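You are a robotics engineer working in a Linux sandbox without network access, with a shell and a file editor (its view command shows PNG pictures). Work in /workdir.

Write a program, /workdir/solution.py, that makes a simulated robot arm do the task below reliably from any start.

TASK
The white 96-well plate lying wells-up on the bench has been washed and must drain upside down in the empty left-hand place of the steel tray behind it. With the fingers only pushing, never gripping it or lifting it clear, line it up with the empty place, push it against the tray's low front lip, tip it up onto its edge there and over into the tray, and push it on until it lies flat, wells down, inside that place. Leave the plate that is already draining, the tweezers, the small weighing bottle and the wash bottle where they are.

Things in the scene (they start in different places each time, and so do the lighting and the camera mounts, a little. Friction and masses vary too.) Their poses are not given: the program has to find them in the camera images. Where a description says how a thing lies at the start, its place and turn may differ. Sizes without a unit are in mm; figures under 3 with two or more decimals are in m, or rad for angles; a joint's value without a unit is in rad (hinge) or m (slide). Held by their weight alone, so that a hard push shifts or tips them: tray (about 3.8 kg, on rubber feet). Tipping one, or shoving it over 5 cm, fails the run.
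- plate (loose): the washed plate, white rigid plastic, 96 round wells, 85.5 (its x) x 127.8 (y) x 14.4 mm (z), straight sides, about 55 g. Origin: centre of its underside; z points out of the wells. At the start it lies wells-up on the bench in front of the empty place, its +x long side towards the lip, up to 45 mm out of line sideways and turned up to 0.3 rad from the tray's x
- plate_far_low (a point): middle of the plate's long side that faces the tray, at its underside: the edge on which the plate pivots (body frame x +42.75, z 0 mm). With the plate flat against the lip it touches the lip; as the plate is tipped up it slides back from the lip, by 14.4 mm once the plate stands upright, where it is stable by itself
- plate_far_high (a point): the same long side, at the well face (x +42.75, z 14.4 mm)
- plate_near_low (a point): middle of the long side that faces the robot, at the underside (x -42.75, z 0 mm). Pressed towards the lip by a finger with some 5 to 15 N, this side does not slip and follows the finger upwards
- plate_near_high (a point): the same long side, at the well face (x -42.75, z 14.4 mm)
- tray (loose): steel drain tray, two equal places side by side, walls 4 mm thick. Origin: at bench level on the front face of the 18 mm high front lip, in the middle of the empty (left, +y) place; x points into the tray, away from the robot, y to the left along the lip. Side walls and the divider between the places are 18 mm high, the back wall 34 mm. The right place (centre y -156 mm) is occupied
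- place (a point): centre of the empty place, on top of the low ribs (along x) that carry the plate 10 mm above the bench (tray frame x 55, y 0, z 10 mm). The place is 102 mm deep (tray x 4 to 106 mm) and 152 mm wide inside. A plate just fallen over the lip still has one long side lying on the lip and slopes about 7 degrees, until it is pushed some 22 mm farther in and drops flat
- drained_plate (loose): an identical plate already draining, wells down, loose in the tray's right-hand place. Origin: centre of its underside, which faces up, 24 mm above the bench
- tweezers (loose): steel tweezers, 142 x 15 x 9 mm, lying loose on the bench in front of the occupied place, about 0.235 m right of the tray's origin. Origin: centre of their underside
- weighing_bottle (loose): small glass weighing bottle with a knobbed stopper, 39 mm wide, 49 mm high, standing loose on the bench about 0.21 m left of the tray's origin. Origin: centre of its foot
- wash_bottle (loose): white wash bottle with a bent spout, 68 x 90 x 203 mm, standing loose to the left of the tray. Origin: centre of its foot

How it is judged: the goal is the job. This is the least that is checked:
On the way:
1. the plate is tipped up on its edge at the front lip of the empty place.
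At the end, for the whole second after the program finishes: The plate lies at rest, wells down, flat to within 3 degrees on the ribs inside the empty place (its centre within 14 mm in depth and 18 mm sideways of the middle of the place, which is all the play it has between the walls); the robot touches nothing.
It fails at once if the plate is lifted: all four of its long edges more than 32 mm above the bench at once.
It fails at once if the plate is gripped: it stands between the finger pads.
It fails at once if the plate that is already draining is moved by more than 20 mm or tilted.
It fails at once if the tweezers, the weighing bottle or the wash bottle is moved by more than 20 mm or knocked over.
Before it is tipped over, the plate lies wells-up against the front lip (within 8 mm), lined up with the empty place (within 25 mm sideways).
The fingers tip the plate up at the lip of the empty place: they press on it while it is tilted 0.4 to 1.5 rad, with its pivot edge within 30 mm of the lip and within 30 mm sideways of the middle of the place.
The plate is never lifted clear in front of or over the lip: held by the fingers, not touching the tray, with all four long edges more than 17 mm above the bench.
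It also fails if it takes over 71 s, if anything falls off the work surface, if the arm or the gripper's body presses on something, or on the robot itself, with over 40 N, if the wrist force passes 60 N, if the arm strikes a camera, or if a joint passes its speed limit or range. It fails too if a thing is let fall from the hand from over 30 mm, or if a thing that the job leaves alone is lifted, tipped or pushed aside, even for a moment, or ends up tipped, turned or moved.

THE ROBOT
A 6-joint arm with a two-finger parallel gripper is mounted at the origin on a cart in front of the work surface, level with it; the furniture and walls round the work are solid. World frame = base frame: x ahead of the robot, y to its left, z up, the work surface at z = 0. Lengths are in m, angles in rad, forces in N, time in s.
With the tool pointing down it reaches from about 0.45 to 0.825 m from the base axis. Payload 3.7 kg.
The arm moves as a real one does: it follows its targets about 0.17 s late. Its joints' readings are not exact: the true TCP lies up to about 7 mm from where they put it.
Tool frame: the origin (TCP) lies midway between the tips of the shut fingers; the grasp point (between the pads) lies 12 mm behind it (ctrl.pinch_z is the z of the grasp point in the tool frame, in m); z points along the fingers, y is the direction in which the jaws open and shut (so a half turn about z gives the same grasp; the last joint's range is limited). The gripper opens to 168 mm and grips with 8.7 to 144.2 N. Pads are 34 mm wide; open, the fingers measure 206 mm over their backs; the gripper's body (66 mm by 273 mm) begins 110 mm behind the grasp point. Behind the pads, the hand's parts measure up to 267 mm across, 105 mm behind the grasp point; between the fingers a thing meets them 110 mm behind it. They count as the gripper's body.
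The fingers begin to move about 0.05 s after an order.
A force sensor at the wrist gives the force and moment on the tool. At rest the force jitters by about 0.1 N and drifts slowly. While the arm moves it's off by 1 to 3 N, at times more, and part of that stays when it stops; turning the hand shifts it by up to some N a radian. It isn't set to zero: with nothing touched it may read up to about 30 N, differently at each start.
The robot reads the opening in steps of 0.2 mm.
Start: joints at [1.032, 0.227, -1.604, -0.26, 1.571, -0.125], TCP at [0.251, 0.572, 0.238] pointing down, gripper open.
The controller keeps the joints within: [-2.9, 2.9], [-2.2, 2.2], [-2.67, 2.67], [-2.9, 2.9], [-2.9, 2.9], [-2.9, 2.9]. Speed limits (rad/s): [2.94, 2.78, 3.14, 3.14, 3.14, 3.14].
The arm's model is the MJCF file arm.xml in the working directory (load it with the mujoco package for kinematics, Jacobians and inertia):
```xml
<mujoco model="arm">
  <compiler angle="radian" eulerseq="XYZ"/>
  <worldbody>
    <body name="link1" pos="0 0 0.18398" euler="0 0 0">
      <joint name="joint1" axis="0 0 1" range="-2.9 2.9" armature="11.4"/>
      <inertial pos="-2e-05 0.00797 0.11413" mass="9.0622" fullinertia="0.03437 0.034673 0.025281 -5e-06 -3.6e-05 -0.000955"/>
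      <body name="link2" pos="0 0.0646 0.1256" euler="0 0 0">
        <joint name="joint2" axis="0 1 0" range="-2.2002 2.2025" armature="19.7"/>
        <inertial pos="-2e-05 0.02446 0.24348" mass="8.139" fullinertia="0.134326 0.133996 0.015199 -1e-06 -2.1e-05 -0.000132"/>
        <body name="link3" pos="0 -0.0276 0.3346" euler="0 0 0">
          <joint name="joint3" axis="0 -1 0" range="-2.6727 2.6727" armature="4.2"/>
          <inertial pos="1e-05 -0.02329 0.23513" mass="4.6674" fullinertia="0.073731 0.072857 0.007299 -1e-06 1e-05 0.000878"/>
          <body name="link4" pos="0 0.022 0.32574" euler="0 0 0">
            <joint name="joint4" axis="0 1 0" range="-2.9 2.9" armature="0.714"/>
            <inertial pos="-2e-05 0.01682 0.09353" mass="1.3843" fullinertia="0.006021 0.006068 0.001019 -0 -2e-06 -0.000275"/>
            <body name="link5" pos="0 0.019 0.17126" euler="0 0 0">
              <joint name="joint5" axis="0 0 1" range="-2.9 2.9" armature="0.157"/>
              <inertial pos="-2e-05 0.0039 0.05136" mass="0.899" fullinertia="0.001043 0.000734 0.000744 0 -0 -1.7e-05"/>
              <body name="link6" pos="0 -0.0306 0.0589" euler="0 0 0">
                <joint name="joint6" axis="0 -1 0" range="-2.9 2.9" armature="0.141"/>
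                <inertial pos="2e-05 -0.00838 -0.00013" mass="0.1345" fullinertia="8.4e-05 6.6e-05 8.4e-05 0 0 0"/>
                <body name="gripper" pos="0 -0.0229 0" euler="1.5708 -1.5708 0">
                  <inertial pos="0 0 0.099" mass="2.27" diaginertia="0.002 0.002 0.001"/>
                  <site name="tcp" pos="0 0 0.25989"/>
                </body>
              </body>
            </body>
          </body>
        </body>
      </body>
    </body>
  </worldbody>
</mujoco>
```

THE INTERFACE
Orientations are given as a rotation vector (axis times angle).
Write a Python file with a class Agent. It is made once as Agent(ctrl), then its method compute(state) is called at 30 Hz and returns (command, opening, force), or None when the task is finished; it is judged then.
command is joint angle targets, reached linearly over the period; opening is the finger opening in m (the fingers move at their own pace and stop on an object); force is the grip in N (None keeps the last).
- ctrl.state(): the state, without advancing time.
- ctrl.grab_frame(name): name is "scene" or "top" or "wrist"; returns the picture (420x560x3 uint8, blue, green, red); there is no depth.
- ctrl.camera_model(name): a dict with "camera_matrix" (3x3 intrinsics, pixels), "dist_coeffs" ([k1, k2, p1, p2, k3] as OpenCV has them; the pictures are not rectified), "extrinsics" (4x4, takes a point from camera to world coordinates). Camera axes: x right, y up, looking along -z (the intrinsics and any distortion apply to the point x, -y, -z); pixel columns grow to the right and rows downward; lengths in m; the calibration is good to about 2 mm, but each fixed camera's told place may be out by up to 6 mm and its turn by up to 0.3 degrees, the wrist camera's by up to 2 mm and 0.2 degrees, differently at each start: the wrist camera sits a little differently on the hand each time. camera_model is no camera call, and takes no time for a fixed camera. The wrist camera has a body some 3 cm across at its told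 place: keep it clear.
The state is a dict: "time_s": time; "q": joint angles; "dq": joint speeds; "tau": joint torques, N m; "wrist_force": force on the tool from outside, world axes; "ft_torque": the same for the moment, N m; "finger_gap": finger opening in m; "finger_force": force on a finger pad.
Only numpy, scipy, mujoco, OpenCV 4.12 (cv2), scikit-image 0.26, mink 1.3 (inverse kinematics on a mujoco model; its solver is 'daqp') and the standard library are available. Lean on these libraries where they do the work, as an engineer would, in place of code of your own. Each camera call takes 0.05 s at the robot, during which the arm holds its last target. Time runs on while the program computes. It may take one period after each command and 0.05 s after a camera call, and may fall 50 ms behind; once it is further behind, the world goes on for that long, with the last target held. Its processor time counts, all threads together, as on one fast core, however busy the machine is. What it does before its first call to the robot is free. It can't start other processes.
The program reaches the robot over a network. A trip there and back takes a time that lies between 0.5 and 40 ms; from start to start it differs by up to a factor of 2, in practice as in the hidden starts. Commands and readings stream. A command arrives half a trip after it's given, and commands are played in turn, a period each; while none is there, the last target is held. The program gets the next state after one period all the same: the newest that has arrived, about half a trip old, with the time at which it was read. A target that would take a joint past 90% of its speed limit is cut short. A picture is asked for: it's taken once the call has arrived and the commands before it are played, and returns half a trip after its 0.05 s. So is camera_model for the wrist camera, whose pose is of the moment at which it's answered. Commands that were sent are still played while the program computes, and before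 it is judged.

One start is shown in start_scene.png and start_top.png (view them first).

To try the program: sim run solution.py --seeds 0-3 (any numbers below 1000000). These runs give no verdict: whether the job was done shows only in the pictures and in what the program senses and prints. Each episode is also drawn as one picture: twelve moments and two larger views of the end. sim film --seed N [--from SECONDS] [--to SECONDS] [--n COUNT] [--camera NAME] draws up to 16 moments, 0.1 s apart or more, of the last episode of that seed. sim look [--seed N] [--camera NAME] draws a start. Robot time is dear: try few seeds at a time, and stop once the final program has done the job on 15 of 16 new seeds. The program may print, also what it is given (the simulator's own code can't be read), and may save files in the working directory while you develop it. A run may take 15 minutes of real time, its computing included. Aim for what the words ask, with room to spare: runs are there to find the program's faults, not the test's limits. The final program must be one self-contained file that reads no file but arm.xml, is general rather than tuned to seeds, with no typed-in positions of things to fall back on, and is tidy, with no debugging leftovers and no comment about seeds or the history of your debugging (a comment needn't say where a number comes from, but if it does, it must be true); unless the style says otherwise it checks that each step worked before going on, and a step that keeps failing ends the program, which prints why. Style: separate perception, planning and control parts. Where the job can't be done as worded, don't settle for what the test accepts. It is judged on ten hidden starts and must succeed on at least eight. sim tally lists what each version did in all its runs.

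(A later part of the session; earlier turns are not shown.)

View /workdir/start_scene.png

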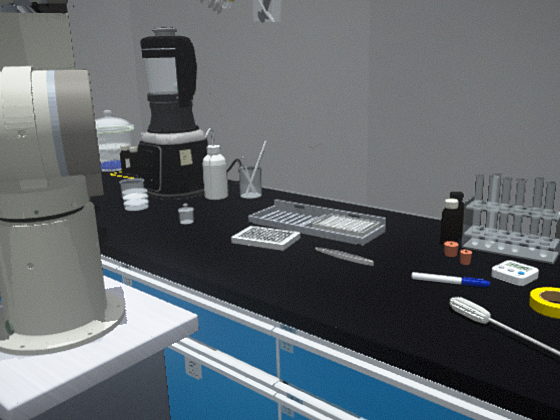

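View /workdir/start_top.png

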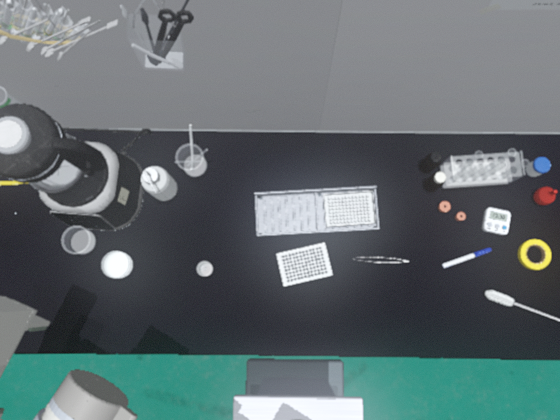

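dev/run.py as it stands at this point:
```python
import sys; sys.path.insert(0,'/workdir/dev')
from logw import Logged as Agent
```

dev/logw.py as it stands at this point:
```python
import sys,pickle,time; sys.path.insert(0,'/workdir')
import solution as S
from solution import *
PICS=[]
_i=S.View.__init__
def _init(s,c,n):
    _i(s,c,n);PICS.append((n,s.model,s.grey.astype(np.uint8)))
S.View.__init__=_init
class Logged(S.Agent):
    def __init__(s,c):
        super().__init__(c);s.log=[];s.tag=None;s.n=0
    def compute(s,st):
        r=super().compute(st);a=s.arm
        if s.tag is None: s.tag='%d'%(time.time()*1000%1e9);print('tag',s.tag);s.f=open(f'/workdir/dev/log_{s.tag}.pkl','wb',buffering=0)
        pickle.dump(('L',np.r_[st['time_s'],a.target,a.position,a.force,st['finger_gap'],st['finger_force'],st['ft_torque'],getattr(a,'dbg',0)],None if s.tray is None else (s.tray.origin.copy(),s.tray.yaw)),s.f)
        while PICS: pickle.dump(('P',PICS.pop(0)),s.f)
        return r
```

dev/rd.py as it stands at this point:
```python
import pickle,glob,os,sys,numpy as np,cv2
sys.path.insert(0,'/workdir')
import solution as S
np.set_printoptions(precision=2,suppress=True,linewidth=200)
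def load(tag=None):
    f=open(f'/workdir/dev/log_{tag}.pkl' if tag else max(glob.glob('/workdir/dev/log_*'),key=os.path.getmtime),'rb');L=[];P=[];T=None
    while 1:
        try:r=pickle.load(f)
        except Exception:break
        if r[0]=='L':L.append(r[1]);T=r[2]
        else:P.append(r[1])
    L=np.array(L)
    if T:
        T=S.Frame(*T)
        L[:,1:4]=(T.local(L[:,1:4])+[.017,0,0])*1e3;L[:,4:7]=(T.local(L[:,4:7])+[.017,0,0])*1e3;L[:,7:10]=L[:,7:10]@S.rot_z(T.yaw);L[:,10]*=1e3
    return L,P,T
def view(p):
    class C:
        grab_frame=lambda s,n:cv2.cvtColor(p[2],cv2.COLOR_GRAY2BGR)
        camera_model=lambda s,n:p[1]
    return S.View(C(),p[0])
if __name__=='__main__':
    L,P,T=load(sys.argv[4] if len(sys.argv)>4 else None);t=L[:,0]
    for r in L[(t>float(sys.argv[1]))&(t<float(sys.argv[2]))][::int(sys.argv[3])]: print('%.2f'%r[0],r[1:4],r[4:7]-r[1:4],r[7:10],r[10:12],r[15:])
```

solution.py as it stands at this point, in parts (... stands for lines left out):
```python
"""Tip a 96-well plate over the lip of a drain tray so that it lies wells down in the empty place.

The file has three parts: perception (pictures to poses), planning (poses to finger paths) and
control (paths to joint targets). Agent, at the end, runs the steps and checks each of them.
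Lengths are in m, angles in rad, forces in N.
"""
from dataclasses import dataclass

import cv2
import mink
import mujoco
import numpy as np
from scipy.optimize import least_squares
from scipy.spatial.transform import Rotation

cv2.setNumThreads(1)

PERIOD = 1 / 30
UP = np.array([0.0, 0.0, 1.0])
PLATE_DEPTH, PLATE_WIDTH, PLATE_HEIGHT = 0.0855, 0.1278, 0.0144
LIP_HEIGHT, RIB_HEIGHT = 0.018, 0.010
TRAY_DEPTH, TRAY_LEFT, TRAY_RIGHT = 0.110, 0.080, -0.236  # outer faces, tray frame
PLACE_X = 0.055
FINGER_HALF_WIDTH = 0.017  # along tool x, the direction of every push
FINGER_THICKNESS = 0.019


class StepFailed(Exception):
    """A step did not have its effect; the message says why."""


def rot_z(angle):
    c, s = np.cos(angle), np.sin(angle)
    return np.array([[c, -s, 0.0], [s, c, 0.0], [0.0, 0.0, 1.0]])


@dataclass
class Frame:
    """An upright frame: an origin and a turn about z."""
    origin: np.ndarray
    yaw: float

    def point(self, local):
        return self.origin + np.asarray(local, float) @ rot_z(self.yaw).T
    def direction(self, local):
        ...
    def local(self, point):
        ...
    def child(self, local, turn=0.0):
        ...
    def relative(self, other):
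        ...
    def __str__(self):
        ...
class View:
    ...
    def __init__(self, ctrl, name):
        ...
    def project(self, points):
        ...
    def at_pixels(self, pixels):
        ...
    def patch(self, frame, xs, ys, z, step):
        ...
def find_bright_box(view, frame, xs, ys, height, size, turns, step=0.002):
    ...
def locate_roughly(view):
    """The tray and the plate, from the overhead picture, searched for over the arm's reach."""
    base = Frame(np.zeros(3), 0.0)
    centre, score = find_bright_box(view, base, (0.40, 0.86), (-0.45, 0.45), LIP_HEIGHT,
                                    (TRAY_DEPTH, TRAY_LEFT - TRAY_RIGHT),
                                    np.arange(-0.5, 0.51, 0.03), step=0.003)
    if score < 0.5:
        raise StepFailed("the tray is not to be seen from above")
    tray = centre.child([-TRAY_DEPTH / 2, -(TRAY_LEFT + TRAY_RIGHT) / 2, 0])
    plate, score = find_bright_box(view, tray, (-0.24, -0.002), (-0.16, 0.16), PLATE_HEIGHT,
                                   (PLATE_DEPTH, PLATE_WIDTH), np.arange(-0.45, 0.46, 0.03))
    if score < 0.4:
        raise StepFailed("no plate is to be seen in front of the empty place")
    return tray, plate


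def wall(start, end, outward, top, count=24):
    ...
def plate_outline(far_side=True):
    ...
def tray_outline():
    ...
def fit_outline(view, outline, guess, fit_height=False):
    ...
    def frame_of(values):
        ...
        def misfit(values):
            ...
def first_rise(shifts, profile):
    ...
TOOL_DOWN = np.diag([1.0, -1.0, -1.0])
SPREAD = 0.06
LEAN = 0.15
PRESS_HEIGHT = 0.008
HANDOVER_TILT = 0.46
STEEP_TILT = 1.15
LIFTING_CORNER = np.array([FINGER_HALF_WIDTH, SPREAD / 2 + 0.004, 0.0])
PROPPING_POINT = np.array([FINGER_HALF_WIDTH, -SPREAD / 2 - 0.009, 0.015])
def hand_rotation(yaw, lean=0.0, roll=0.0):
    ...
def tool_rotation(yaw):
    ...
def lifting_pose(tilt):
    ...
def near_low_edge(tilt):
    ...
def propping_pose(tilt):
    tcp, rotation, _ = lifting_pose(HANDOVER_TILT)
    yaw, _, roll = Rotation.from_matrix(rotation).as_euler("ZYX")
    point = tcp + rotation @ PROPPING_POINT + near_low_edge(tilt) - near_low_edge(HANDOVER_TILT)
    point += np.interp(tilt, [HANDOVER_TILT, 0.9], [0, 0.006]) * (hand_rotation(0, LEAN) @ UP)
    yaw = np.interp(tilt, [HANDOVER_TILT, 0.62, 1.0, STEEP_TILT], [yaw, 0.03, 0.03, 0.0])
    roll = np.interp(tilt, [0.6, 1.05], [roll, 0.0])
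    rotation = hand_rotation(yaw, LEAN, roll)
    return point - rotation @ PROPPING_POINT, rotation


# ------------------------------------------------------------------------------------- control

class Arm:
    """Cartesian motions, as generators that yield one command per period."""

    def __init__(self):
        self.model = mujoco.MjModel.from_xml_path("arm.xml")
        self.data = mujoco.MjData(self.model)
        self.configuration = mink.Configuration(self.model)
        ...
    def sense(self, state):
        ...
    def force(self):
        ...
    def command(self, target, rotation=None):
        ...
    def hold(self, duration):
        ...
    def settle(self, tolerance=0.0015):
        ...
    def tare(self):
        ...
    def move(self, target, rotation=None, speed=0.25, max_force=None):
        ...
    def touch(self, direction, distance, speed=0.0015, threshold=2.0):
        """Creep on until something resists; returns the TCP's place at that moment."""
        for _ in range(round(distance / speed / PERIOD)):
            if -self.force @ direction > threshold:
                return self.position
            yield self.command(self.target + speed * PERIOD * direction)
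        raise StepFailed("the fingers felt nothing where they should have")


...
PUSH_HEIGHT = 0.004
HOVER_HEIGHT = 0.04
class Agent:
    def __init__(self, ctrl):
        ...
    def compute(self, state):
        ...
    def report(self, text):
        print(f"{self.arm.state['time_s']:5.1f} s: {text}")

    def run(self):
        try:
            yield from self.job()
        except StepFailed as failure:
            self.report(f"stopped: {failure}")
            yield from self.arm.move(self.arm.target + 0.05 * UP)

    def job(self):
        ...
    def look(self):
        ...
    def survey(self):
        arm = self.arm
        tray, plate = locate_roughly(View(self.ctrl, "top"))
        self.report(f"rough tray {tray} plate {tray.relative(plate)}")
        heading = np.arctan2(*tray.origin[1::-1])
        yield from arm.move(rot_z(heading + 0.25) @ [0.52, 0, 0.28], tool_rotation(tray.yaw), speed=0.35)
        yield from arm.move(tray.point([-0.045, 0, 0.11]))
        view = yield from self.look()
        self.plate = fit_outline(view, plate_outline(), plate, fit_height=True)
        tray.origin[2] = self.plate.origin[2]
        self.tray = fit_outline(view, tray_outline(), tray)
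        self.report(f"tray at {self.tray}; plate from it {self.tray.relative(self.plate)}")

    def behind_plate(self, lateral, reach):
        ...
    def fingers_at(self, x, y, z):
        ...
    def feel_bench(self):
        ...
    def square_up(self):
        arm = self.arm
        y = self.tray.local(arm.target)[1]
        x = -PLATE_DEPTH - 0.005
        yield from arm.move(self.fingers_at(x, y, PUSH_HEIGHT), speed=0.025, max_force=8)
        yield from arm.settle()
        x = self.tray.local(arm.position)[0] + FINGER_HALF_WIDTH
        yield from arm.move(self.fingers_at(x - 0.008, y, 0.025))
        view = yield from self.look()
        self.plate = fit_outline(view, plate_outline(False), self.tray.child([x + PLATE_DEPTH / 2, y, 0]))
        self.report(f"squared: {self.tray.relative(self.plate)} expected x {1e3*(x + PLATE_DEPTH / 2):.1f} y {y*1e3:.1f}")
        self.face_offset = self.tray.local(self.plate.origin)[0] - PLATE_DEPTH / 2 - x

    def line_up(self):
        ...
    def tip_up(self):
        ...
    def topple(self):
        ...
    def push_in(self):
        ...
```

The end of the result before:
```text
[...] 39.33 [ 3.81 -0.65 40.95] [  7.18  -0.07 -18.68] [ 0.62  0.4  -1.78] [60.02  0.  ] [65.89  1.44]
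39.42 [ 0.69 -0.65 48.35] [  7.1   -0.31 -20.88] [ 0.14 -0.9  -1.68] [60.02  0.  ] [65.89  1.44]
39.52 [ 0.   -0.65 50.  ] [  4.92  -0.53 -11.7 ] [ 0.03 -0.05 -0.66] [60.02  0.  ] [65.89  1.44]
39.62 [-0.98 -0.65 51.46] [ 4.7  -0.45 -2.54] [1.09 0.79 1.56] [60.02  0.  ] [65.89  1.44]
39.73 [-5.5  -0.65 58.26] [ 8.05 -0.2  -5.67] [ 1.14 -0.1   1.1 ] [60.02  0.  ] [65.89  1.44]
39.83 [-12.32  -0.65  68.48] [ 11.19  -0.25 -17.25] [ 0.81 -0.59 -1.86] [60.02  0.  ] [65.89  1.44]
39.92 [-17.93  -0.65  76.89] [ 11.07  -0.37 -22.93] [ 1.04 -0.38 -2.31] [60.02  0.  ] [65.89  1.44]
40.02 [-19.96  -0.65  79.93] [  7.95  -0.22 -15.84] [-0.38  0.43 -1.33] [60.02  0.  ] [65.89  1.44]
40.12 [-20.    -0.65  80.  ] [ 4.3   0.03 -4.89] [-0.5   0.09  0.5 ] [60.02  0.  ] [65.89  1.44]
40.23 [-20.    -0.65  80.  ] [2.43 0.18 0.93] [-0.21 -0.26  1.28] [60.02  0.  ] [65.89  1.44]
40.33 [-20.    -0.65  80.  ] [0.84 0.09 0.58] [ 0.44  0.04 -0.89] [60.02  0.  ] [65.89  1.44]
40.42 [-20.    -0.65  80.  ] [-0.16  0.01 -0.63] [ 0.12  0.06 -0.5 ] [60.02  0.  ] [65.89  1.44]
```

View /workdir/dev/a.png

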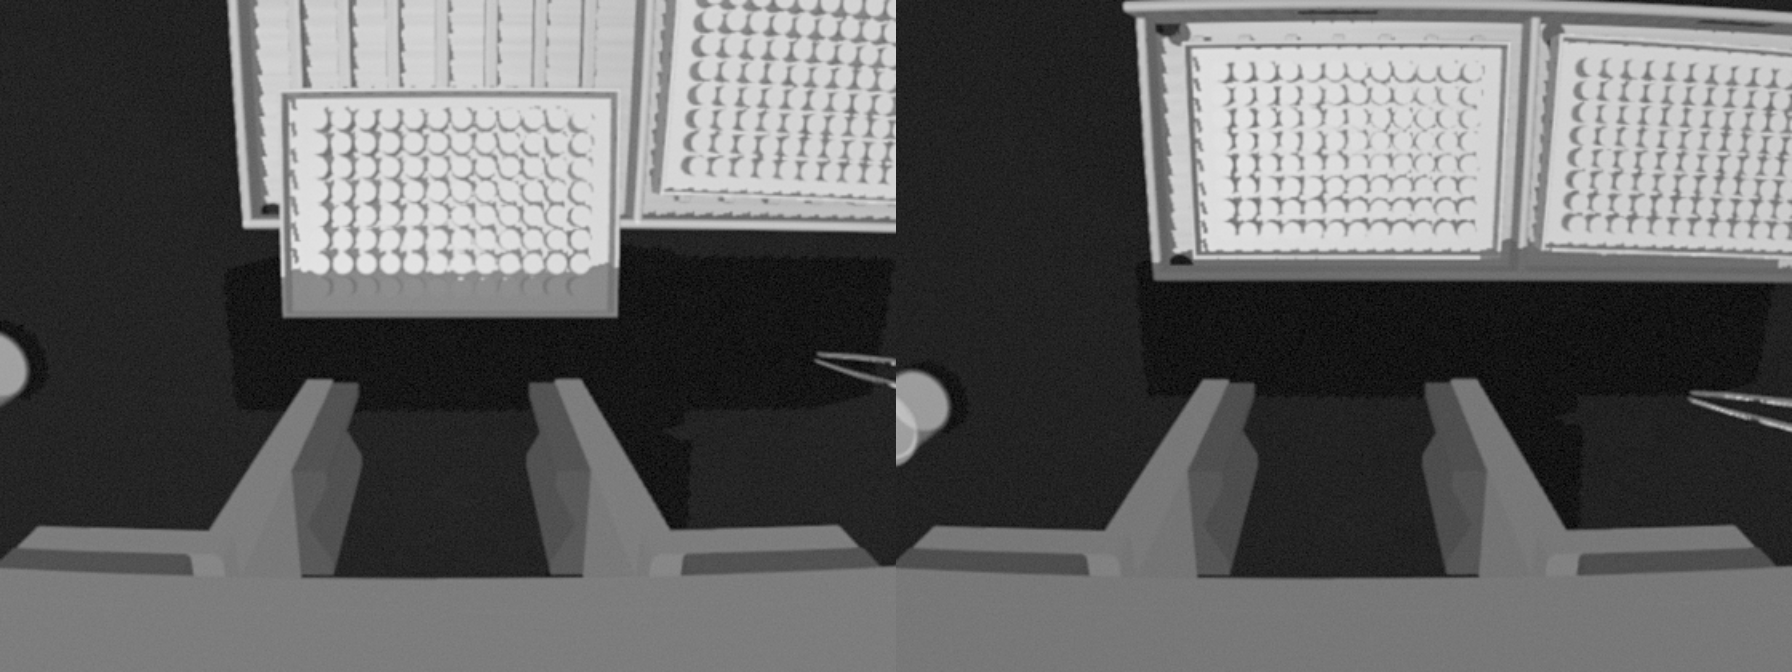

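```bash
cd /workdir; cat > solution.py <<'E'
"""Tip a 96-well plate over the lip of a drain tray so that it lies wells down in the empty place.

The fingers square the plate to the tray and line it up, press it against the lip and raise its
near side by friction. The plate's far edge can stick on the lip and then slip, which would throw
it off a fingertip; so while the left finger lifts, the hand rolls the right finger down behind
the plate. From then on the plate leans on that finger like a ladder and is pushed upright, over
the lip and into the place.

Parts: perception (pictures to poses), planning (poses to hand paths), control (paths to joint
targets), and Agent, which runs the steps and checks each of them. Units: m, rad, N, s.
"""
from dataclasses import dataclass

import cv2
import mink
import mujoco
import numpy as np
from scipy.optimize import least_squares
from scipy.spatial.transform import Rotation

cv2.setNumThreads(1)

PERIOD = 1 / 30
FORWARD, LEFT, UP = np.eye(3)

PLATE_DEPTH, PLATE_WIDTH, PLATE_HEIGHT = 0.0855, 0.1278, 0.0144
LIP_HEIGHT, RIB_HEIGHT = 0.018, 0.010
TRAY_DEPTH, TRAY_LEFT, TRAY_RIGHT = 0.110, 0.080, -0.236  # outer faces, in the tray frame
PLACE_X, PLACE_DEPTH, PLACE_WIDTH = 0.055, 0.102, 0.152
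FINGER_WIDTH, FINGER_THICKNESS = 0.034, 0.019


class StepFailed(Exception):
    """A step did not have its effect; the message says why."""


def rot_z(angle):
    return Rotation.from_euler("z", angle).as_matrix()


@dataclass
class Frame:
    """An upright frame: an origin and a turn about z."""
    origin: np.ndarray
    yaw: float

    def direction(self, local):
        return np.asarray(local, float) @ rot_z(self.yaw).T

    def point(self, local):
        return self.origin + self.direction(local)

    def local(self, point):
        return (point - self.origin) @ rot_z(self.yaw)

    def child(self, local, turn=0.0):
        return Frame(self.point(local), self.yaw + turn)

    def relative(self, other):
        return Frame(self.local(other.origin), other.yaw - self.yaw)

    def __str__(self):
        return f"x {1e3 * self.origin[0]:.1f} mm, y {1e3 * self.origin[1]:.1f} mm, turn {self.yaw:.3f}"


# ---------------------------------------------------------------------------------- perception

CONTRAST = 30  # grey levels by which a thing stands out from the dark bench, at the least


class View:
    """A picture together with the model of the camera that took it."""

    def __init__(self, ctrl, name):
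        self.picture = ctrl.grab_frame(name).astype(np.float32)
        self.grey = cv2.cvtColor(self.picture, cv2.COLOR_BGR2GRAY)
        self.model = ctrl.camera_model(name)
        pose = np.asarray(self.model["extrinsics"])
        self.eye, self.axes = pose[:3, 3], pose[:3, :3] * [1, -1, -1]

    def warmth(self):
        """Redness against blueness, which tells white plastic from steel in light and shade."""
        blue, _, red = cv2.split(cv2.blur(self.picture, (3, 3)))
        return np.clip(128 + 1000 * (red - blue) / (red + blue + 1), 64, 192)

    def project(self, points):
        seen = (points - self.eye) @ self.axes
        x, y = seen[..., 0] / seen[..., 2], seen[..., 1] / seen[..., 2]
        k1, k2, p1, p2, k3 = self.model["dist_coeffs"]
        r2 = x * x + y * y
        radial = 1 + r2 * (k1 + r2 * (k2 + r2 * k3))
        u = x * radial + 2 * p1 * x * y + p2 * (r2 + 2 * x * x)
        v = y * radial + 2 * p2 * x * y + p1 * (r2 + 2 * y * y)
        k = self.model["camera_matrix"]
        return np.stack([k[0, 0] * u + k[0, 2], k[1, 1] * v + k[1, 2]], -1)

    def rectify(self, image, frame, xs, ys, z, step):
        """A level rectangle of the scene: the image's values on it and its points in the frame."""
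        x, y = np.meshgrid(np.arange(*xs, step), np.arange(*ys, step), indexing="ij")
        points = np.stack([x, y, np.full_like(x, z)], -1)
        return sample(image, self.project(frame.point(points))), points


def sample(image, pixels):
    """Image values at a grid of pixel positions; NaN outside the picture."""
    return cv2.remap(image, pixels.astype(np.float32), None, cv2.INTER_LINEAR,
                     borderMode=cv2.BORDER_CONSTANT, borderValue=np.nan)


def find_box(view, image, frame, xs, ys, z, size, turns, step):
    """The best match of a bright rectangle in a region: its centre and a score up to 1."""
    values, points = view.rectify(image, frame, xs, ys, z, step)
    _, bright = cv2.threshold(np.nan_to_num(values).astype(np.uint8), 0, 1, cv2.THRESH_OTSU)
    bright = bright.astype(np.float32) - 0.5
    inner = np.array(size) / step
    outer = inner + 8
    half = int(np.hypot(*outer) / 2)
    offsets = np.moveaxis(np.mgrid[-half:half + 1, -half:half + 1], 0, -1)
    best, best_score = None, -np.inf
    for turn in turns:
        reach = np.abs(offsets @ rot_z(turn)[:2, :2])
        box = (reach <= inner / 2).all(-1)
        ring = (reach <= outer / 2).all(-1) & ~box
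        kernel = (box / box.sum() - ring / ring.sum()).astype(np.float32)
        score = cv2.filter2D(bright, -1, kernel, borderType=cv2.BORDER_CONSTANT)
        peak = np.unravel_index(score.argmax(), score.shape)
        if score[peak] > best_score:
            best, best_score = frame.child(points[peak] - z * UP, turn), score[peak]
    return best, best_score


def find_tray(view):
    """The tray's rough pose, searched for over all that the arm can reach."""
    centre, score = find_box(view, view.grey, Frame(np.zeros(3), 0.0), (0.40, 0.86), (-0.45, 0.45),
                             LIP_HEIGHT, (TRAY_DEPTH, TRAY_LEFT - TRAY_RIGHT),
                             np.arange(-0.5, 0.51, 0.03), 0.003)
    if score < 0.5:
        raise StepFailed("the tray is not to be seen")
    return centre.child([-TRAY_DEPTH / 2, -(TRAY_LEFT + TRAY_RIGHT) / 2, 0])


def find_plate(view, tray):
    """The rough pose of the plate lying on the bench in front of the empty place."""
    plate, score = find_box(view, view.grey, tray, (-0.18, -0.002), (-0.14, 0.14), PLATE_HEIGHT,
                            (PLATE_DEPTH, PLATE_WIDTH), np.arange(-0.45, 0.46, 0.03), 0.002)
    if score < 0.35:
        raise StepFailed("no plate is to be seen in front of the empty place")
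    return plate


def find_plate_in_place(view, tray):
    """The pose of the plate lying in the tray."""
    plate, score = find_box(view, view.warmth(), tray, (-0.01, TRAY_DEPTH), (-TRAY_LEFT, TRAY_LEFT),
                            RIB_HEIGHT + PLATE_HEIGHT, (PLATE_DEPTH, PLATE_WIDTH),
                            np.arange(-0.12, 0.121, 0.02), 0.001)
    if score < 0.5:
        raise StepFailed("no plate is to be seen in the place")
    return plate


def find_overhang(view, tray):
    """What juts out over the lip: (near end's x, middle's y, apparent width), or None.

    It is measured at the height of a plate that lies across the lip, so a plate that stands
    upright appears wider than it is.
    """
    step = 0.001
    grey, points = view.rectify(view.grey, tray, (-0.058, -0.003), (-0.11, 0.11),
                                LIP_HEIGHT + PLATE_HEIGHT, step)
    bright = (grey > np.nanpercentile(grey, 20) + CONTRAST).astype(np.uint8)
    bright = cv2.morphologyEx(bright, cv2.MORPH_OPEN, np.ones((3, 3), np.uint8)).astype(bool)
    rows = np.flatnonzero(bright.sum(1) * step > PLATE_WIDTH / 3)
    if not len(rows):
        return None
    widest = bright.sum(1).argmax()
    across = points[widest, bright[widest], 1]
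    return points[rows[0], 0, 0], (across[0] + across[-1]) / 2, np.ptp(across)


def bench_is_bare(view, frame, xs, ys):
    """Whether nothing stands on a rectangle of the bench."""
    grey, _ = view.rectify(view.grey, frame, xs, ys, 0.005, 0.001)
    return np.count_nonzero(grey > np.nanmedian(grey) + 2 * CONTRAST) < 10


def wall(start, end, outward, top, count=24):
    """Points along the top edge of an upright wall, each followed by the outward normal."""
    return np.c_[np.linspace(start, end, count), np.full(count, top), np.tile(outward, (count, 1))]


def plate_outline():
    """The plate's three sides that show against the bench wherever it lies."""
    x, y, inset = PLATE_DEPTH / 2, PLATE_WIDTH / 2, 0.008
    return np.vstack([wall((-x, inset - y), (-x, y - inset), -FORWARD, PLATE_HEIGHT),
                      wall((inset - x, y), (x - inset, y), LEFT, PLATE_HEIGHT),
                      wall((inset - x, -y), (x - inset, -y), -LEFT, PLATE_HEIGHT)])


def tray_outline():
    """The tray's front lip and left wall."""
    return np.vstack([wall((0, TRAY_RIGHT + 0.01), (0, TRAY_LEFT - 0.01), -FORWARD, LIP_HEIGHT, 60),
                      wall((0.01, TRAY_LEFT), (0.09, TRAY_LEFT), LEFT, LIP_HEIGHT)])


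def first_rise(shifts, profile):
    """Where a grey profile first rises from the dark bench; NaN if it does not."""
    dark = profile[:4].mean()
    risen = np.flatnonzero(profile > dark + CONTRAST)
    if not len(risen) or not dark < 0.7 * profile.max():
        return np.nan
    half = (dark + profile[risen[0]:risen[0] + 8].max()) / 2
    i = np.argmax(profile > half)
    return np.interp(half, profile[i - 1:i + 1], shifts[i - 1:i + 1]) if i else np.nan


def fit_outline(view, outline, guess, fit_height=False):
    """Refine a pose by fitting an outline to the dark-to-bright edges near it in the picture."""
    params = np.r_[guess.yaw, guess.origin]
    free = 4 if fit_height else 3

    def frame_of(values):
        return Frame(np.r_[values[1:], params[len(values):]], values[0])

    for reach in (18, 6, 3):  # pixels searched to either side
        frame = frame_of(params)
        points, normals = outline[:, :3].copy(), outline[:, 3:]
        facing = ((frame.local(view.eye) - points) * normals).sum(1) > 0
        points[facing, 2] = 0.0  # of a wall that faces the camera, the foot is the outline
        pixels = view.project(frame.point(points))
        inward = view.project(frame.point(points - 1e-3 * normals)) - pixels
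        inward /= np.linalg.norm(inward, axis=1, keepdims=True)
        shifts = np.arange(-reach, reach + 0.1, 0.25)
        profiles = sample(view.grey, pixels[:, None] + shifts[:, None] * inward[:, None])
        rises = np.array([first_rise(shifts, profile) for profile in profiles])
        found = np.isfinite(rises)
        if found.mean() < 0.4:
            raise StepFailed("too little of an outline shows in the picture")

        def misfit(values):
            moved = view.project(frame_of(values).point(points)) - pixels
            return ((moved * inward).sum(1) - rises)[found]

        fit = least_squares(misfit, params[:free], loss="soft_l1", f_scale=0.3, x_scale="jac")
        params[:free] = fit.x
    if np.median(np.abs(fit.fun)) > 0.8:
        raise StepFailed("an outline does not fit the picture")
    return frame_of(params)


# ------------------------------------------------------------------------------------ planning
# Hand axes: x is the direction of pushing, y points to the left finger, z up along the fingers.
# A pose is the pair (TCP, rotation of the hand axes).

SPREAD = 0.06  # opening at which the fingers push the plate's long side
SPREAD_REACH = SPREAD / 2 + FINGER_THICKNESS
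PUSH_HEIGHT = 0.005
HOVER_HEIGHT = 0.03
OVER_LIP_HEIGHT = LIP_HEIGHT + 0.003  # clears the lip and still meets a plate lying on the ribs
STANDOFF = 0.007

LEAN = 0.15  # fingertips ahead of the wrist, so that the fingers' faces slope under the plate
PRESS_HEIGHT = 0.008
HANDOVER_TILT = 0.46
STEEP_TILT = 1.15  # from here on a level push tips the plate
LIFTING_CORNER = np.array([FINGER_WIDTH / 2, SPREAD / 2 + 0.004, 0.0])  # left finger, hand axes
PROPPING_POINT = np.array([FINGER_WIDTH / 2, -SPREAD / 2 - 0.009, 0.015])  # right finger


def hand_rotation(yaw, lean=0.0, roll=0.0):
    return Rotation.from_euler("ZYX", [yaw, -lean, roll]).as_matrix()


def in_world(frame, tcp, rotation):
    return frame.point(tcp), rot_z(frame.yaw) @ rotation


def pushing_pose(frame, x, y, z, lean=0.0):
    """The hand facing along a frame's x axis, with the front edge of its fingertips at x, y, z."""
    rotation = hand_rotation(0.0, lean)
    return in_world(frame, [x, y, z] - rotation @ FORWARD * FINGER_WIDTH / 2, rotation)


def approach_poses(tray):
    """A high waypoint near the base, on the side the arm comes from; then the viewing pose."""
    heading = np.arctan2(tray.origin[1], tray.origin[0]) + 0.25
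    return (rot_z(heading) @ [0.52, 0.0, 0.28], hand_rotation(tray.yaw)), viewing_pose(tray)


def viewing_pose(tray):
    """From here the wrist camera sees both the empty place and the bench in front of it."""
    return pushing_pose(tray, -0.028, 0.0, 0.11)


def near_side(plate):
    """The x, y at which spread fingers first meet a plate given in the tray frame."""
    x, y, _ = plate.point(-PLATE_DEPTH / 2 * FORWARD)
    return x - abs(np.tan(plate.yaw)) * SPREAD_REACH, y


def sideways_frame(tray, plate):
    """A frame whose x axis leads the plate to the middle of the place, which is its origin."""
    x, y, _ = plate.origin
    return tray.child([x, 0, 0], -np.sign(y) * np.pi / 2)


def lifting_pose(tilt):
    """The left finger raising the plate's near side, in a frame at the lip.

    The hand rolls about that finger's corner and turns so that the right finger comes down just
    clear of the plate's lower edge. Also returns the direction in which to press.
    """
    c, s = np.cos(tilt), np.sin(tilt)
    inward, across = np.array([c, 0, -s]), np.array([s, 0, c])
    corner = (PLATE_HEIGHT * UP - PLATE_DEPTH * inward + (PRESS_HEIGHT - PLATE_HEIGHT) * across
              + LIFTING_CORNER[1] * LEFT)
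    roll = np.interp(tilt, [0.04, HANDOVER_TILT], [0.0, 0.37])
    clearance = np.interp(tilt, [0.1, 0.3], [0.002, 0.001])
    span = (LIFTING_CORNER[1] + SPREAD / 2) * np.cos(roll)
    rotation = hand_rotation(-(PRESS_HEIGHT * np.sin(tilt + LEAN) + clearance) / span, LEAN, roll)
    return corner - rotation @ LIFTING_CORNER, rotation, inward


def near_low_edge(tilt):
    c, s = np.cos(tilt), np.sin(tilt)
    return np.array([-PLATE_DEPTH * c - PLATE_HEIGHT * s, 0, PLATE_DEPTH * s])


def propping_pose(tilt):
    """The right finger following the plate's lower edge, in a frame at the lip.

    It rises a little faster than the edge, so that friction cannot wedge the plate. Meanwhile
    the left finger draws back, passes the edge and comes level with the right one.
    """
    tcp, rotation, _ = lifting_pose(HANDOVER_TILT)
    yaw, _, roll = Rotation.from_matrix(rotation).as_euler("ZYX")
    point = tcp + rotation @ PROPPING_POINT + near_low_edge(tilt) - near_low_edge(HANDOVER_TILT)
    point += np.interp(tilt, [HANDOVER_TILT, 0.9], [0.0, 0.006]) * (hand_rotation(0.0, LEAN) @ UP)
    yaw = np.interp(tilt, [HANDOVER_TILT, 0.62, 1.0, STEEP_TILT], [yaw, 0.03, 0.03, 0.0])
    rotation = hand_rotation(yaw, LEAN, np.interp(tilt, [0.6, 1.05], [roll, 0.0]))
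    return point - rotation @ PROPPING_POINT, rotation


def play_in_place(plate):
    """The least gap between a plate, given in the tray frame, and the walls of the place."""
    corners = plate.point([[x * PLATE_DEPTH / 2, y * PLATE_WIDTH / 2, 0] for x in (-1, 1) for y in (-1, 1)])
    return np.min([PLACE_DEPTH / 2, PLACE_WIDTH / 2] - np.abs(corners[:, :2] - [PLACE_X, 0]))


# ------------------------------------------------------------------------------------- control

HAND_TO_TOOL = np.diag([1.0, -1.0, -1.0])
GRIP = 20.0
PRESS_FORCE = 10.0
BLOCKED_FORCE = 6.0  # on the fingers; sliding the plate takes well under 1 N
JAMMED_FORCE = 22.0
WRIST_LIMIT = 25.0


class Arm:
    """Cartesian motions, as generators that yield one command per period."""

    def __init__(self):
        self.model = mujoco.MjModel.from_xml_path("arm.xml")
        self.data = mujoco.MjData(self.model)
        self.configuration = mink.Configuration(self.model)
        self.task = mink.FrameTask("tcp", "site", position_cost=1.0, orientation_cost=0.3)
        self.limits = [mink.ConfigurationLimit(self.model)]
        self.state = self.position = self.target = self.rotation = None
        self.opening = self.force_zero = None

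    def sense(self, state):
        self.state = state
        self.data.qpos[:] = state["q"]
        mujoco.mj_kinematics(self.model, self.data)
        self.position = self.data.site_xpos[0].copy()
        if self.target is None:
            self.configuration.update(state["q"])
            self.target = self.position
            self.rotation = self.data.site_xmat[0].reshape(3, 3) @ HAND_TO_TOOL
            self.opening = state["finger_gap"]
            self.force_zero = np.array(state["wrist_force"])

    @property
    def push(self):
        """The force with which the fingers press on things; the reading is their mean."""
        return 2 * self.state["finger_force"]

    @property
    def wrist_force(self):
        return np.linalg.norm(self.state["wrist_force"] - self.force_zero)

    def command(self, target, rotation=None):
        self.target = np.array(target)
        if rotation is not None:
            self.rotation = rotation
        self.task.set_target(mink.SE3.from_rotation_and_translation(
            mink.SO3.from_matrix(self.rotation @ HAND_TO_TOOL), self.target))
        for _ in range(2):
            step = mink.solve_ik(self.configuration, [self.task], 1.0, "daqp", 1e-8, limits=self.limits)
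            self.configuration.integrate_inplace(step, 1.0)
        return self.configuration.q.copy(), self.opening, GRIP

    def hold(self, duration):
        for _ in range(round(duration / PERIOD)):
            yield self.command(self.target)

    def settle(self):
        """Wait, for a limited time, until the arm and the fingers rest at their targets."""
        for _ in range(45):
            if (np.linalg.norm(self.position - self.target) < 0.0015
                    and np.abs(self.state["dq"]).max() < 0.01
                    and abs(self.state["finger_gap"] - self.opening) < 0.002):
                return
            yield self.command(self.target)

    def move(self, target, rotation=None, speed=0.25, guarded=True):
        """A straight minimum-jerk move at a mean speed; if guarded, it stops when blocked."""
        start, start_rotation = self.target, self.rotation
        rotation = start_rotation if rotation is None else rotation
        turn = Rotation.from_matrix(rotation @ start_rotation.T).as_rotvec()
        distance = np.linalg.norm(target - start)
        duration = max(distance / speed, 3 * np.sqrt(distance), np.linalg.norm(turn) / 1.1, 0.2)
        for u in np.linspace(0, 1, round(duration / PERIOD) + 1)[1:]:
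            if guarded and (self.push > BLOCKED_FORCE or self.wrist_force > WRIST_LIMIT):
                yield self.command(self.position - 0.002 * (target - start) / max(distance, 0.002))
                raise StepFailed("the hand met something in its way")
            s = u ** 3 * (10 - 15 * u + 6 * u * u)
            yield self.command(start + s * (target - start),
                               Rotation.from_rotvec(s * turn).as_matrix() @ start_rotation)

    def touch(self, direction, distance, speed, force):
        """Creep on until the fingers press with some force; returns where the TCP then is."""
        for _ in range(round(distance / speed / PERIOD)):
            if self.push > force or self.wrist_force > WRIST_LIMIT:
                return self.position
            yield self.command(self.target + speed * PERIOD * direction)
        raise StepFailed("the fingers felt nothing where they should have")

    def withdraw(self):
        """Back the fingers off whatever they touch and raise them."""
        yield from self.move(self.target - 0.008 * self.rotation @ FORWARD + 0.002 * UP, guarded=False)
        yield from self.move(self.target + 0.04 * UP, guarded=False)


def lift_near_side(arm, lip):
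    """Follow lifting_pose under force control; returns the lip frame as the force has shifted it."""
    tilt = depth = elapsed = 0.0
    while tilt < HANDOVER_TILT:
        elapsed += PERIOD
        tilt = min(HANDOVER_TILT, tilt + 0.1 * min(1.0, elapsed / 1.5) * PERIOD)
        error = PRESS_FORCE - arm.push
        depth += 1.8e-4 * error * PERIOD
        if depth > 0.004 or arm.push > JAMMED_FORCE:
            raise StepFailed("the plate's near side did not follow the finger")
        stiction = np.interp(tilt, [0.005, 0.025], [0.0, 0.0004])  # lost as the joints reverse
        tcp, rotation, inward = lifting_pose(tilt)
        press = (depth + 2.5e-5 * error + stiction) * inward
        yield arm.command(*in_world(lip, tcp + press, rotation))
    return lip.child(press)


def prop_up(arm, lip):
    """Follow propping_pose for as long as the plate's weight is felt on the fingers."""
    tilt, unloaded = HANDOVER_TILT, 0.0
    while tilt < STEEP_TILT:
        tilt = min(STEEP_TILT, tilt + np.interp(tilt, [HANDOVER_TILT, 0.65], [0.1, 0.25]) * PERIOD)
        unloaded = 0.0 if arm.push > 0.02 else unloaded + PERIOD
        if unloaded > 0.7:
            raise StepFailed("the plate slipped off the fingers")
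        if arm.push > JAMMED_FORCE:
            raise StepFailed("the plate jammed against the lip")
        yield arm.command(*in_world(lip, *propping_pose(tilt)))


# ---------------------------------------------------------------------------------------- task

TIME_LIMIT = 71.0
TRIES = 3
LINE_TOLERANCE = 0.004
TURN_TOLERANCE = 0.04


class Agent:
    def __init__(self, ctrl):
        self.ctrl = ctrl
        self.arm = Arm()
        self.tray = None  # in the world
        self.plate = None  # in the tray frame
        self.view = None  # the latest wrist picture
        self.sight_error = 0.0  # how much farther ahead the camera sees things than the fingers meet them
        self.steps = self.run()

    def compute(self, state):
        self.arm.sense(state)
        if state["time_s"] > TIME_LIMIT - 2:
            self.report("stopped: out of time")
            return None
        return next(self.steps, None)

    def report(self, text):
        print(f"{self.arm.state['time_s']:5.1f} s: {text}")

    def run(self):
        try:
            yield from self.survey()
            yield from self.feel_bench()
            yield from self.persist(self.stand_up, recover=self.relocate_plate)
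            yield from self.persist(self.topple)
            yield from self.persist(self.push_in)
            self.report("done")
        except StepFailed as failure:
            self.report(f"stopped: {failure}")
            yield from self.arm.withdraw()
        yield from self.arm.settle()

    def persist(self, step, recover=None):
        """Run a step until it has worked, or give up."""
        for tries_left in reversed(range(TRIES)):
            try:
                yield from step()
                return
            except StepFailed as failure:
                if not tries_left:
                    raise
                self.report(f"trying again: {failure}")
            yield from self.arm.withdraw()
            if recover:
                yield from recover()

    def go(self, x, y, z, lean=0.0, speed=0.25):
        """Move the front edge of the fingertips to a place in the tray frame."""
        yield from self.arm.move(*pushing_pose(self.tray, x - self.sight_error, y, z, lean), speed)

    def look(self):
        yield from self.arm.settle()
        self.view = View(self.ctrl, "wrist")

    def measure_plate(self, guess):
        self.plate = self.tray.relative(fit_outline(self.view, plate_outline(), guess))

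    def survey(self):
        """Find the tray from above, then measure it and the plate with the wrist camera."""
        top = View(self.ctrl, "top")
        tray = find_tray(top)
        plate = find_plate(top, tray)
        for pose in approach_poses(tray):
            yield from self.arm.move(*pose, speed=0.33)
        yield from self.look()
        plate = fit_outline(self.view, plate_outline(), plate, fit_height=True)
        tray.origin[2] = plate.origin[2]
        self.tray = fit_outline(self.view, tray_outline(), tray)
        self.plate = self.tray.relative(plate)
        self.report(f"tray at {self.tray}; plate from there at {self.plate}")

    def relocate_plate(self):
        yield from self.arm.move(*viewing_pose(self.tray))
        yield from self.look()
        self.measure_plate(find_plate(self.view, self.tray))

    def hover_behind_plate(self):
        x, y = near_side(self.plate)
        self.arm.opening = SPREAD
        yield from self.go(x - STANDOFF, y, HOVER_HEIGHT)

    def feel_bench(self):
        """Take the bench's height by touch, as the joint readings leave it some mm in doubt."""
        yield from self.hover_behind_plate()
        yield from self.arm.move(self.arm.target - (HOVER_HEIGHT - 0.005) * UP, speed=0.03)
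        yield from self.arm.settle()
        contact = yield from self.arm.touch(-UP, 0.013, speed=0.002, force=0.5)
        self.report(f"bench felt {1e3 * (contact[2] - self.tray.origin[2]):.1f} mm above where it was seen")
        self.tray.origin[2] = contact[2]
        yield self.arm.command(contact + 0.001 * UP)
        yield from self.arm.move(contact + PUSH_HEIGHT * UP, guarded=False)

    def stand_up(self):
        """Bring the plate to the lip, lined up with the place, and tip it up there."""
        for _ in range(2 * TRIES):
            x, y, _ = self.plate.origin
            if abs(self.plate.yaw) > TURN_TOLERANCE or x < -PLATE_DEPTH / 2 - 0.012:
                yield from self.square_up()
            elif abs(y) > LINE_TOLERANCE:
                yield from self.line_up()
            else:
                yield from self.tip_up()
                return
        raise StepFailed("the plate cannot be lined up with the place")

    def square_up(self):
        """Push the near side with spread fingers until the plate lies square, just short of the lip."""
        x, y = near_side(self.plate)
        if self.tray.local(self.arm.target)[2] > PLATE_HEIGHT:
            yield from self.hover_behind_plate()
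            yield from self.go(x - STANDOFF, y, PUSH_HEIGHT, speed=0.03)
        end = -PLATE_DEPTH - 0.005
        yield from self.go(end, y, PUSH_HEIGHT, speed=0.022)
        yield from self.arm.settle()
        yield from self.go(end - STANDOFF, y, HOVER_HEIGHT)
        yield from self.look()
        self.measure_plate(self.tray.child([end + PLATE_DEPTH / 2, y, 0]))
        self.sight_error += np.clip(near_side(self.plate)[0] - end, -0.004, 0.004)
        self.report(f"squared: {self.plate}")

    def line_up(self):
        """Push a short side with shut fingers until the plate lies in front of the place."""
        arm, frame = self.arm, sideways_frame(self.tray, self.plate)
        end = -PLATE_WIDTH / 2 - self.sight_error
        centre = -abs(self.plate.origin[1])
        start = centre + end - STANDOFF
        if not bench_is_bare(self.view, frame, (start - FINGER_WIDTH - 0.002, start),
                             (-FINGER_THICKNESS - 0.002, FINGER_THICKNESS + 0.002)):
            raise StepFailed("there is no room for the fingers beside the plate")
        arm.opening = 0.0
        yield from arm.move(*pushing_pose(frame, centre + FINGER_WIDTH / 2, 0, HOVER_HEIGHT))
        yield from arm.move(*pushing_pose(frame, start, 0, HOVER_HEIGHT), speed=0.1)
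        yield from arm.move(*pushing_pose(frame, start, 0, PUSH_HEIGHT), speed=0.03)
        yield from arm.move(*pushing_pose(frame, end, 0, PUSH_HEIGHT), speed=0.025)
        yield from arm.settle()
        yield from arm.move(*pushing_pose(frame, end - 0.004, 0, HOVER_HEIGHT))
        self.plate.origin[1] = 0.0
        yield from self.hover_behind_plate()
        yield from self.look()
        self.measure_plate(self.tray.child(self.plate.origin))
        self.report(f"lined up: {self.plate}")

    def tip_up(self):
        """Press the plate against the lip and raise it until it leans steeply on the fingers."""
        arm = self.arm
        x, y = near_side(self.plate)[0], self.plate.origin[1]
        if np.linalg.norm(self.tray.local(arm.target)[:2] - [x - STANDOFF - FINGER_WIDTH / 2, y]) > 0.01:
            yield from self.hover_behind_plate()
        tcp, rotation, _ = lifting_pose(0.0)
        lip = self.tray.child([-self.sight_error, y, 0])
        behind = tcp + (x + PLATE_DEPTH - STANDOFF) * FORWARD
        yield from arm.move(*in_world(lip, behind, rotation), speed=0.025)
        yield from arm.move(lip.point(tcp - 0.0025 * FORWARD), speed=0.012)
        yield from arm.touch(lip.direction(FORWARD), 0.009, speed=0.0015, force=0.6 * PRESS_FORCE)
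        lip = lip.child(lip.local(arm.target) - tcp)
        lip = yield from lift_near_side(arm, lip)
        yield from prop_up(arm, lip)
        self.report("tipped up")

    def look_at_lip(self):
        yield from self.go(-0.055, 0.0, 0.07)
        yield from self.look()
        return find_overhang(self.view, self.tray)

    def topple(self):
        """Push the plate upright and on over the lip."""
        y, height = self.plate.origin[1], 0.065
        if self.tray.local(self.arm.target)[2] > PLATE_DEPTH:
            yield from self.go(-0.045, y, height, LEAN)
        yield from self.go(-PLATE_HEIGHT - 0.002, y, height, LEAN, speed=0.025)
        yield from self.go(0.018, y, height, LEAN, speed=0.025)
        yield from self.arm.hold(0.4)
        overhang = yield from self.look_at_lip()
        if overhang and overhang[2] > 1.13 * PLATE_WIDTH:
            raise StepFailed("the plate still stands upright")

    def push_in(self):
        """Push the plate off the lip to the middle of the place, and see that it lies there."""
        overhang = yield from self.look_at_lip()
        x, y, width = overhang or (0.0, 0.0, PLATE_WIDTH)
        self.report(f"overhang {-1e3 * x:.0f} mm, {1e3 * y:.0f} mm to the left, width {1e3 * width:.0f}")
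        if x < -PLATE_DEPTH / 2:
            raise StepFailed("the plate has not fallen into the tray")
        yield from self.go(x - 0.012, y, OVER_LIP_HEIGHT, speed=0.045)
        end = PLACE_X - PLATE_DEPTH / 2 - 0.001
        yield from self.go(end, y / 2, OVER_LIP_HEIGHT, speed=0.02)
        yield from self.arm.settle()
        yield from self.go(end - 0.005, y / 2, OVER_LIP_HEIGHT + 0.002)
        yield from self.go(-0.005, 0.0, 0.09)
        yield from self.look()
        self.plate = self.tray.relative(find_plate_in_place(self.view, self.tray))
        self.report(f"plate in the tray at {self.plate}")
        if play_in_place(self.plate) < 0:
            raise StepFailed("the plate rests on a wall of the place")
E
python3 - <<'E'
s=open('/workdir/solution.py').read()
s=s.replace('''        overhang = yield from self.look_at_lip()
        x, y, width''','''        if np.linalg.norm(self.view.eye - self.arm.position) < 0:
            pass
        overhang = yield from self.look_at_lip()
        x, y, width''') if False else s
s=s.replace('''            yield from self.persist(self.push_in)
''','''            yield from self.persist(self.push_in, recover=self.look_at_lip)
''').replace('''        yield from self.look()
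        return find_overhang(self.view, self.tray)
''','''        yield from self.look()
''').replace('''        overhang = yield from self.look_at_lip()
        if overhang''','''        yield from self.look_at_lip()
        overhang = find_overhang(self.view, self.tray)
        if overhang''').replace('''        overhang = yield from self.look_at_lip()
        x, y, width = overhang or''','''        x, y, width = find_overhang(self.view, self.tray) or''')
open('/workdir/solution.py','w').write(s)
s=open('/workdir/dev/logw.py').read()
s=s.replace("s.grey.astype","s.picture.astype").replace("a.force,","st['wrist_force']-a.force_zero,")
open('/workdir/dev/logw.py','w').write(s)
s=open('/workdir/dev/rd.py').read()
s=s.replace("cv2.cvtColor(p[2],cv2.COLOR_GRAY2BGR)","p[2]")
open('/workdir/dev/rd.py','w').write(s)
E
python3 - <<'E'
import sys;sys.path.insert(0,'/workdir')
from solution import *
a=Arm();a.sense(dict(q=np.array([1.032, 0.227, -1.604, -0.26, 1.571, -0.125]),finger_gap=.1,wrist_force=np.zeros(3),finger_force=0))
for r in (.5,.45,.42,.39):
  for lean in (0,.15):
    for c in a.move(np.array([r,0,.005]),hand_rotation(0,lean)): pass
    print(r,lean,c[0].round(2))
E
sim run dev/run.py --seeds 1-3
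```

```text
0.5 0 [-0.16  0.41 -2.32 -1.16  1.57 -0.16]
0.5 0.15 [-0.17  0.51 -2.46 -1.55  1.6  -0.17]
0.45 0 [-0.17  0.33 -2.48 -1.24  1.57 -0.17]
0.45 0.15 [-0.19  0.48 -2.62 -1.68  1.6  -0.19]
0.42 0 [-0.19  0.28 -2.58 -1.29  1.57 -0.19]
0.42 0.15 [-0.2   0.45 -2.67 -1.67  1.6  -0.2 ]
0.39 0 [-0.2   0.23 -2.67 -1.33  1.57 -0.2 ]
0.39 0.15 [-0.2   0.36 -2.67 -1.54  1.58 -0.2 ]
seed 1: ran (53.49 s, 0.68 s of it while the program computed)
  peaks (forces smoothed over 0.04 s; joint_speed as a share of its limit): {'wrist_N': 12.07, 'joint_speed': 0.67}
  printed:
    tag 224124161
      4.2 s: tray at x 574.2 mm, y -0.9 mm, turn 0.213; plate from there at x -81.5 mm, y -6.2 mm, turn -0.053
      9.1 s: bench felt 0.3 mm above where it was seen
     12.2 s: squared: x -48.8 mm, y -4.2 mm, turn 0.003
     18.4 s: lined up: x -48.5 mm, y 2.7 mm, turn -0.000
     26.8 s: trying again: the plate's near side did not follow the finger
     42.4 s: tipped up
     46.4 s: overhang 36 mm, -9 mm to the left, width 144
     51.9 s: plate in the tray at x 54.0 mm, y 2.0 mm, turn 0.000
     51.9 s: done
seed 2: ran (57.32 s, 0.9 s of it while the program computed)
  peaks (forces smoothed over 0.04 s; joint_speed as a share of its limit): {'wrist_N': 13.71, 'joint_speed': 0.69}
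  printed:
    tag 224124104
      4.4 s: tray at x 561.7 mm, y 20.7 mm, turn -0.219; plate from there at x -74.9 mm, y 20.8 mm, turn -0.268
      9.5 s: bench felt 0.0 mm above where it was seen
     12.8 s: squared: x -48.4 mm, y 31.5 mm, turn -0.019
     19.9 s: lined up: x -47.2 mm, y -2.2 mm, turn -0.000
     32.1 s: tipped up
     36.2 s: overhang 31 mm, -4 mm to the left, width 130
     41.5 s: trying again: no plate is to be seen in the place
     43.9 s: overhang -0 mm, 0 mm to the left, width 128
     48.1 s: trying again: no plate is to be seen in the place
     50.4 s: overhang -0 mm, 0 mm to the left, width 128
     54.6 s: stopped: no plate is to be seen in the place
seed 3: ran (50.63 s, 1.0 s of it while the program computed)
  peaks (forces smoothed over 0.04 s; joint_speed as a share of its limit): {'wrist_N': 12.42, 'joint_speed': 0.29}
  printed:
    tag 224123984
      4.4 s: tray at x 594.7 mm, y 66.5 mm, turn 0.028; plate from there at x -85.6 mm, y -5.4 mm, turn -0.204
      9.9 s: bench felt -0.8 mm above where it was seen
     13.5 s: squared: x -47.9 mm, y 3.2 mm, turn 0.000
     25.5 s: tipped up
     29.6 s: overhang 32 mm, 1 mm to the left, width 130
     34.9 s: trying again: no plate is to be seen in the place
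     37.2 s: overhang -0 mm, 0 mm to the left, width 128
     41.4 s: trying again: no plate is to be seen in the place
     43.6 s: overhang -0 mm, 0 mm to the left, width 128
     47.9 s: stopped: no plate is to be seen in the place
seed 1 drawn, picture: /workdir/pics/film_9_1.png
seed 2 drawn, picture: /workdir/pics/film_9_2.png
seed 3 drawn, picture: /workdir/pics/film_9_3.png
3 run
```

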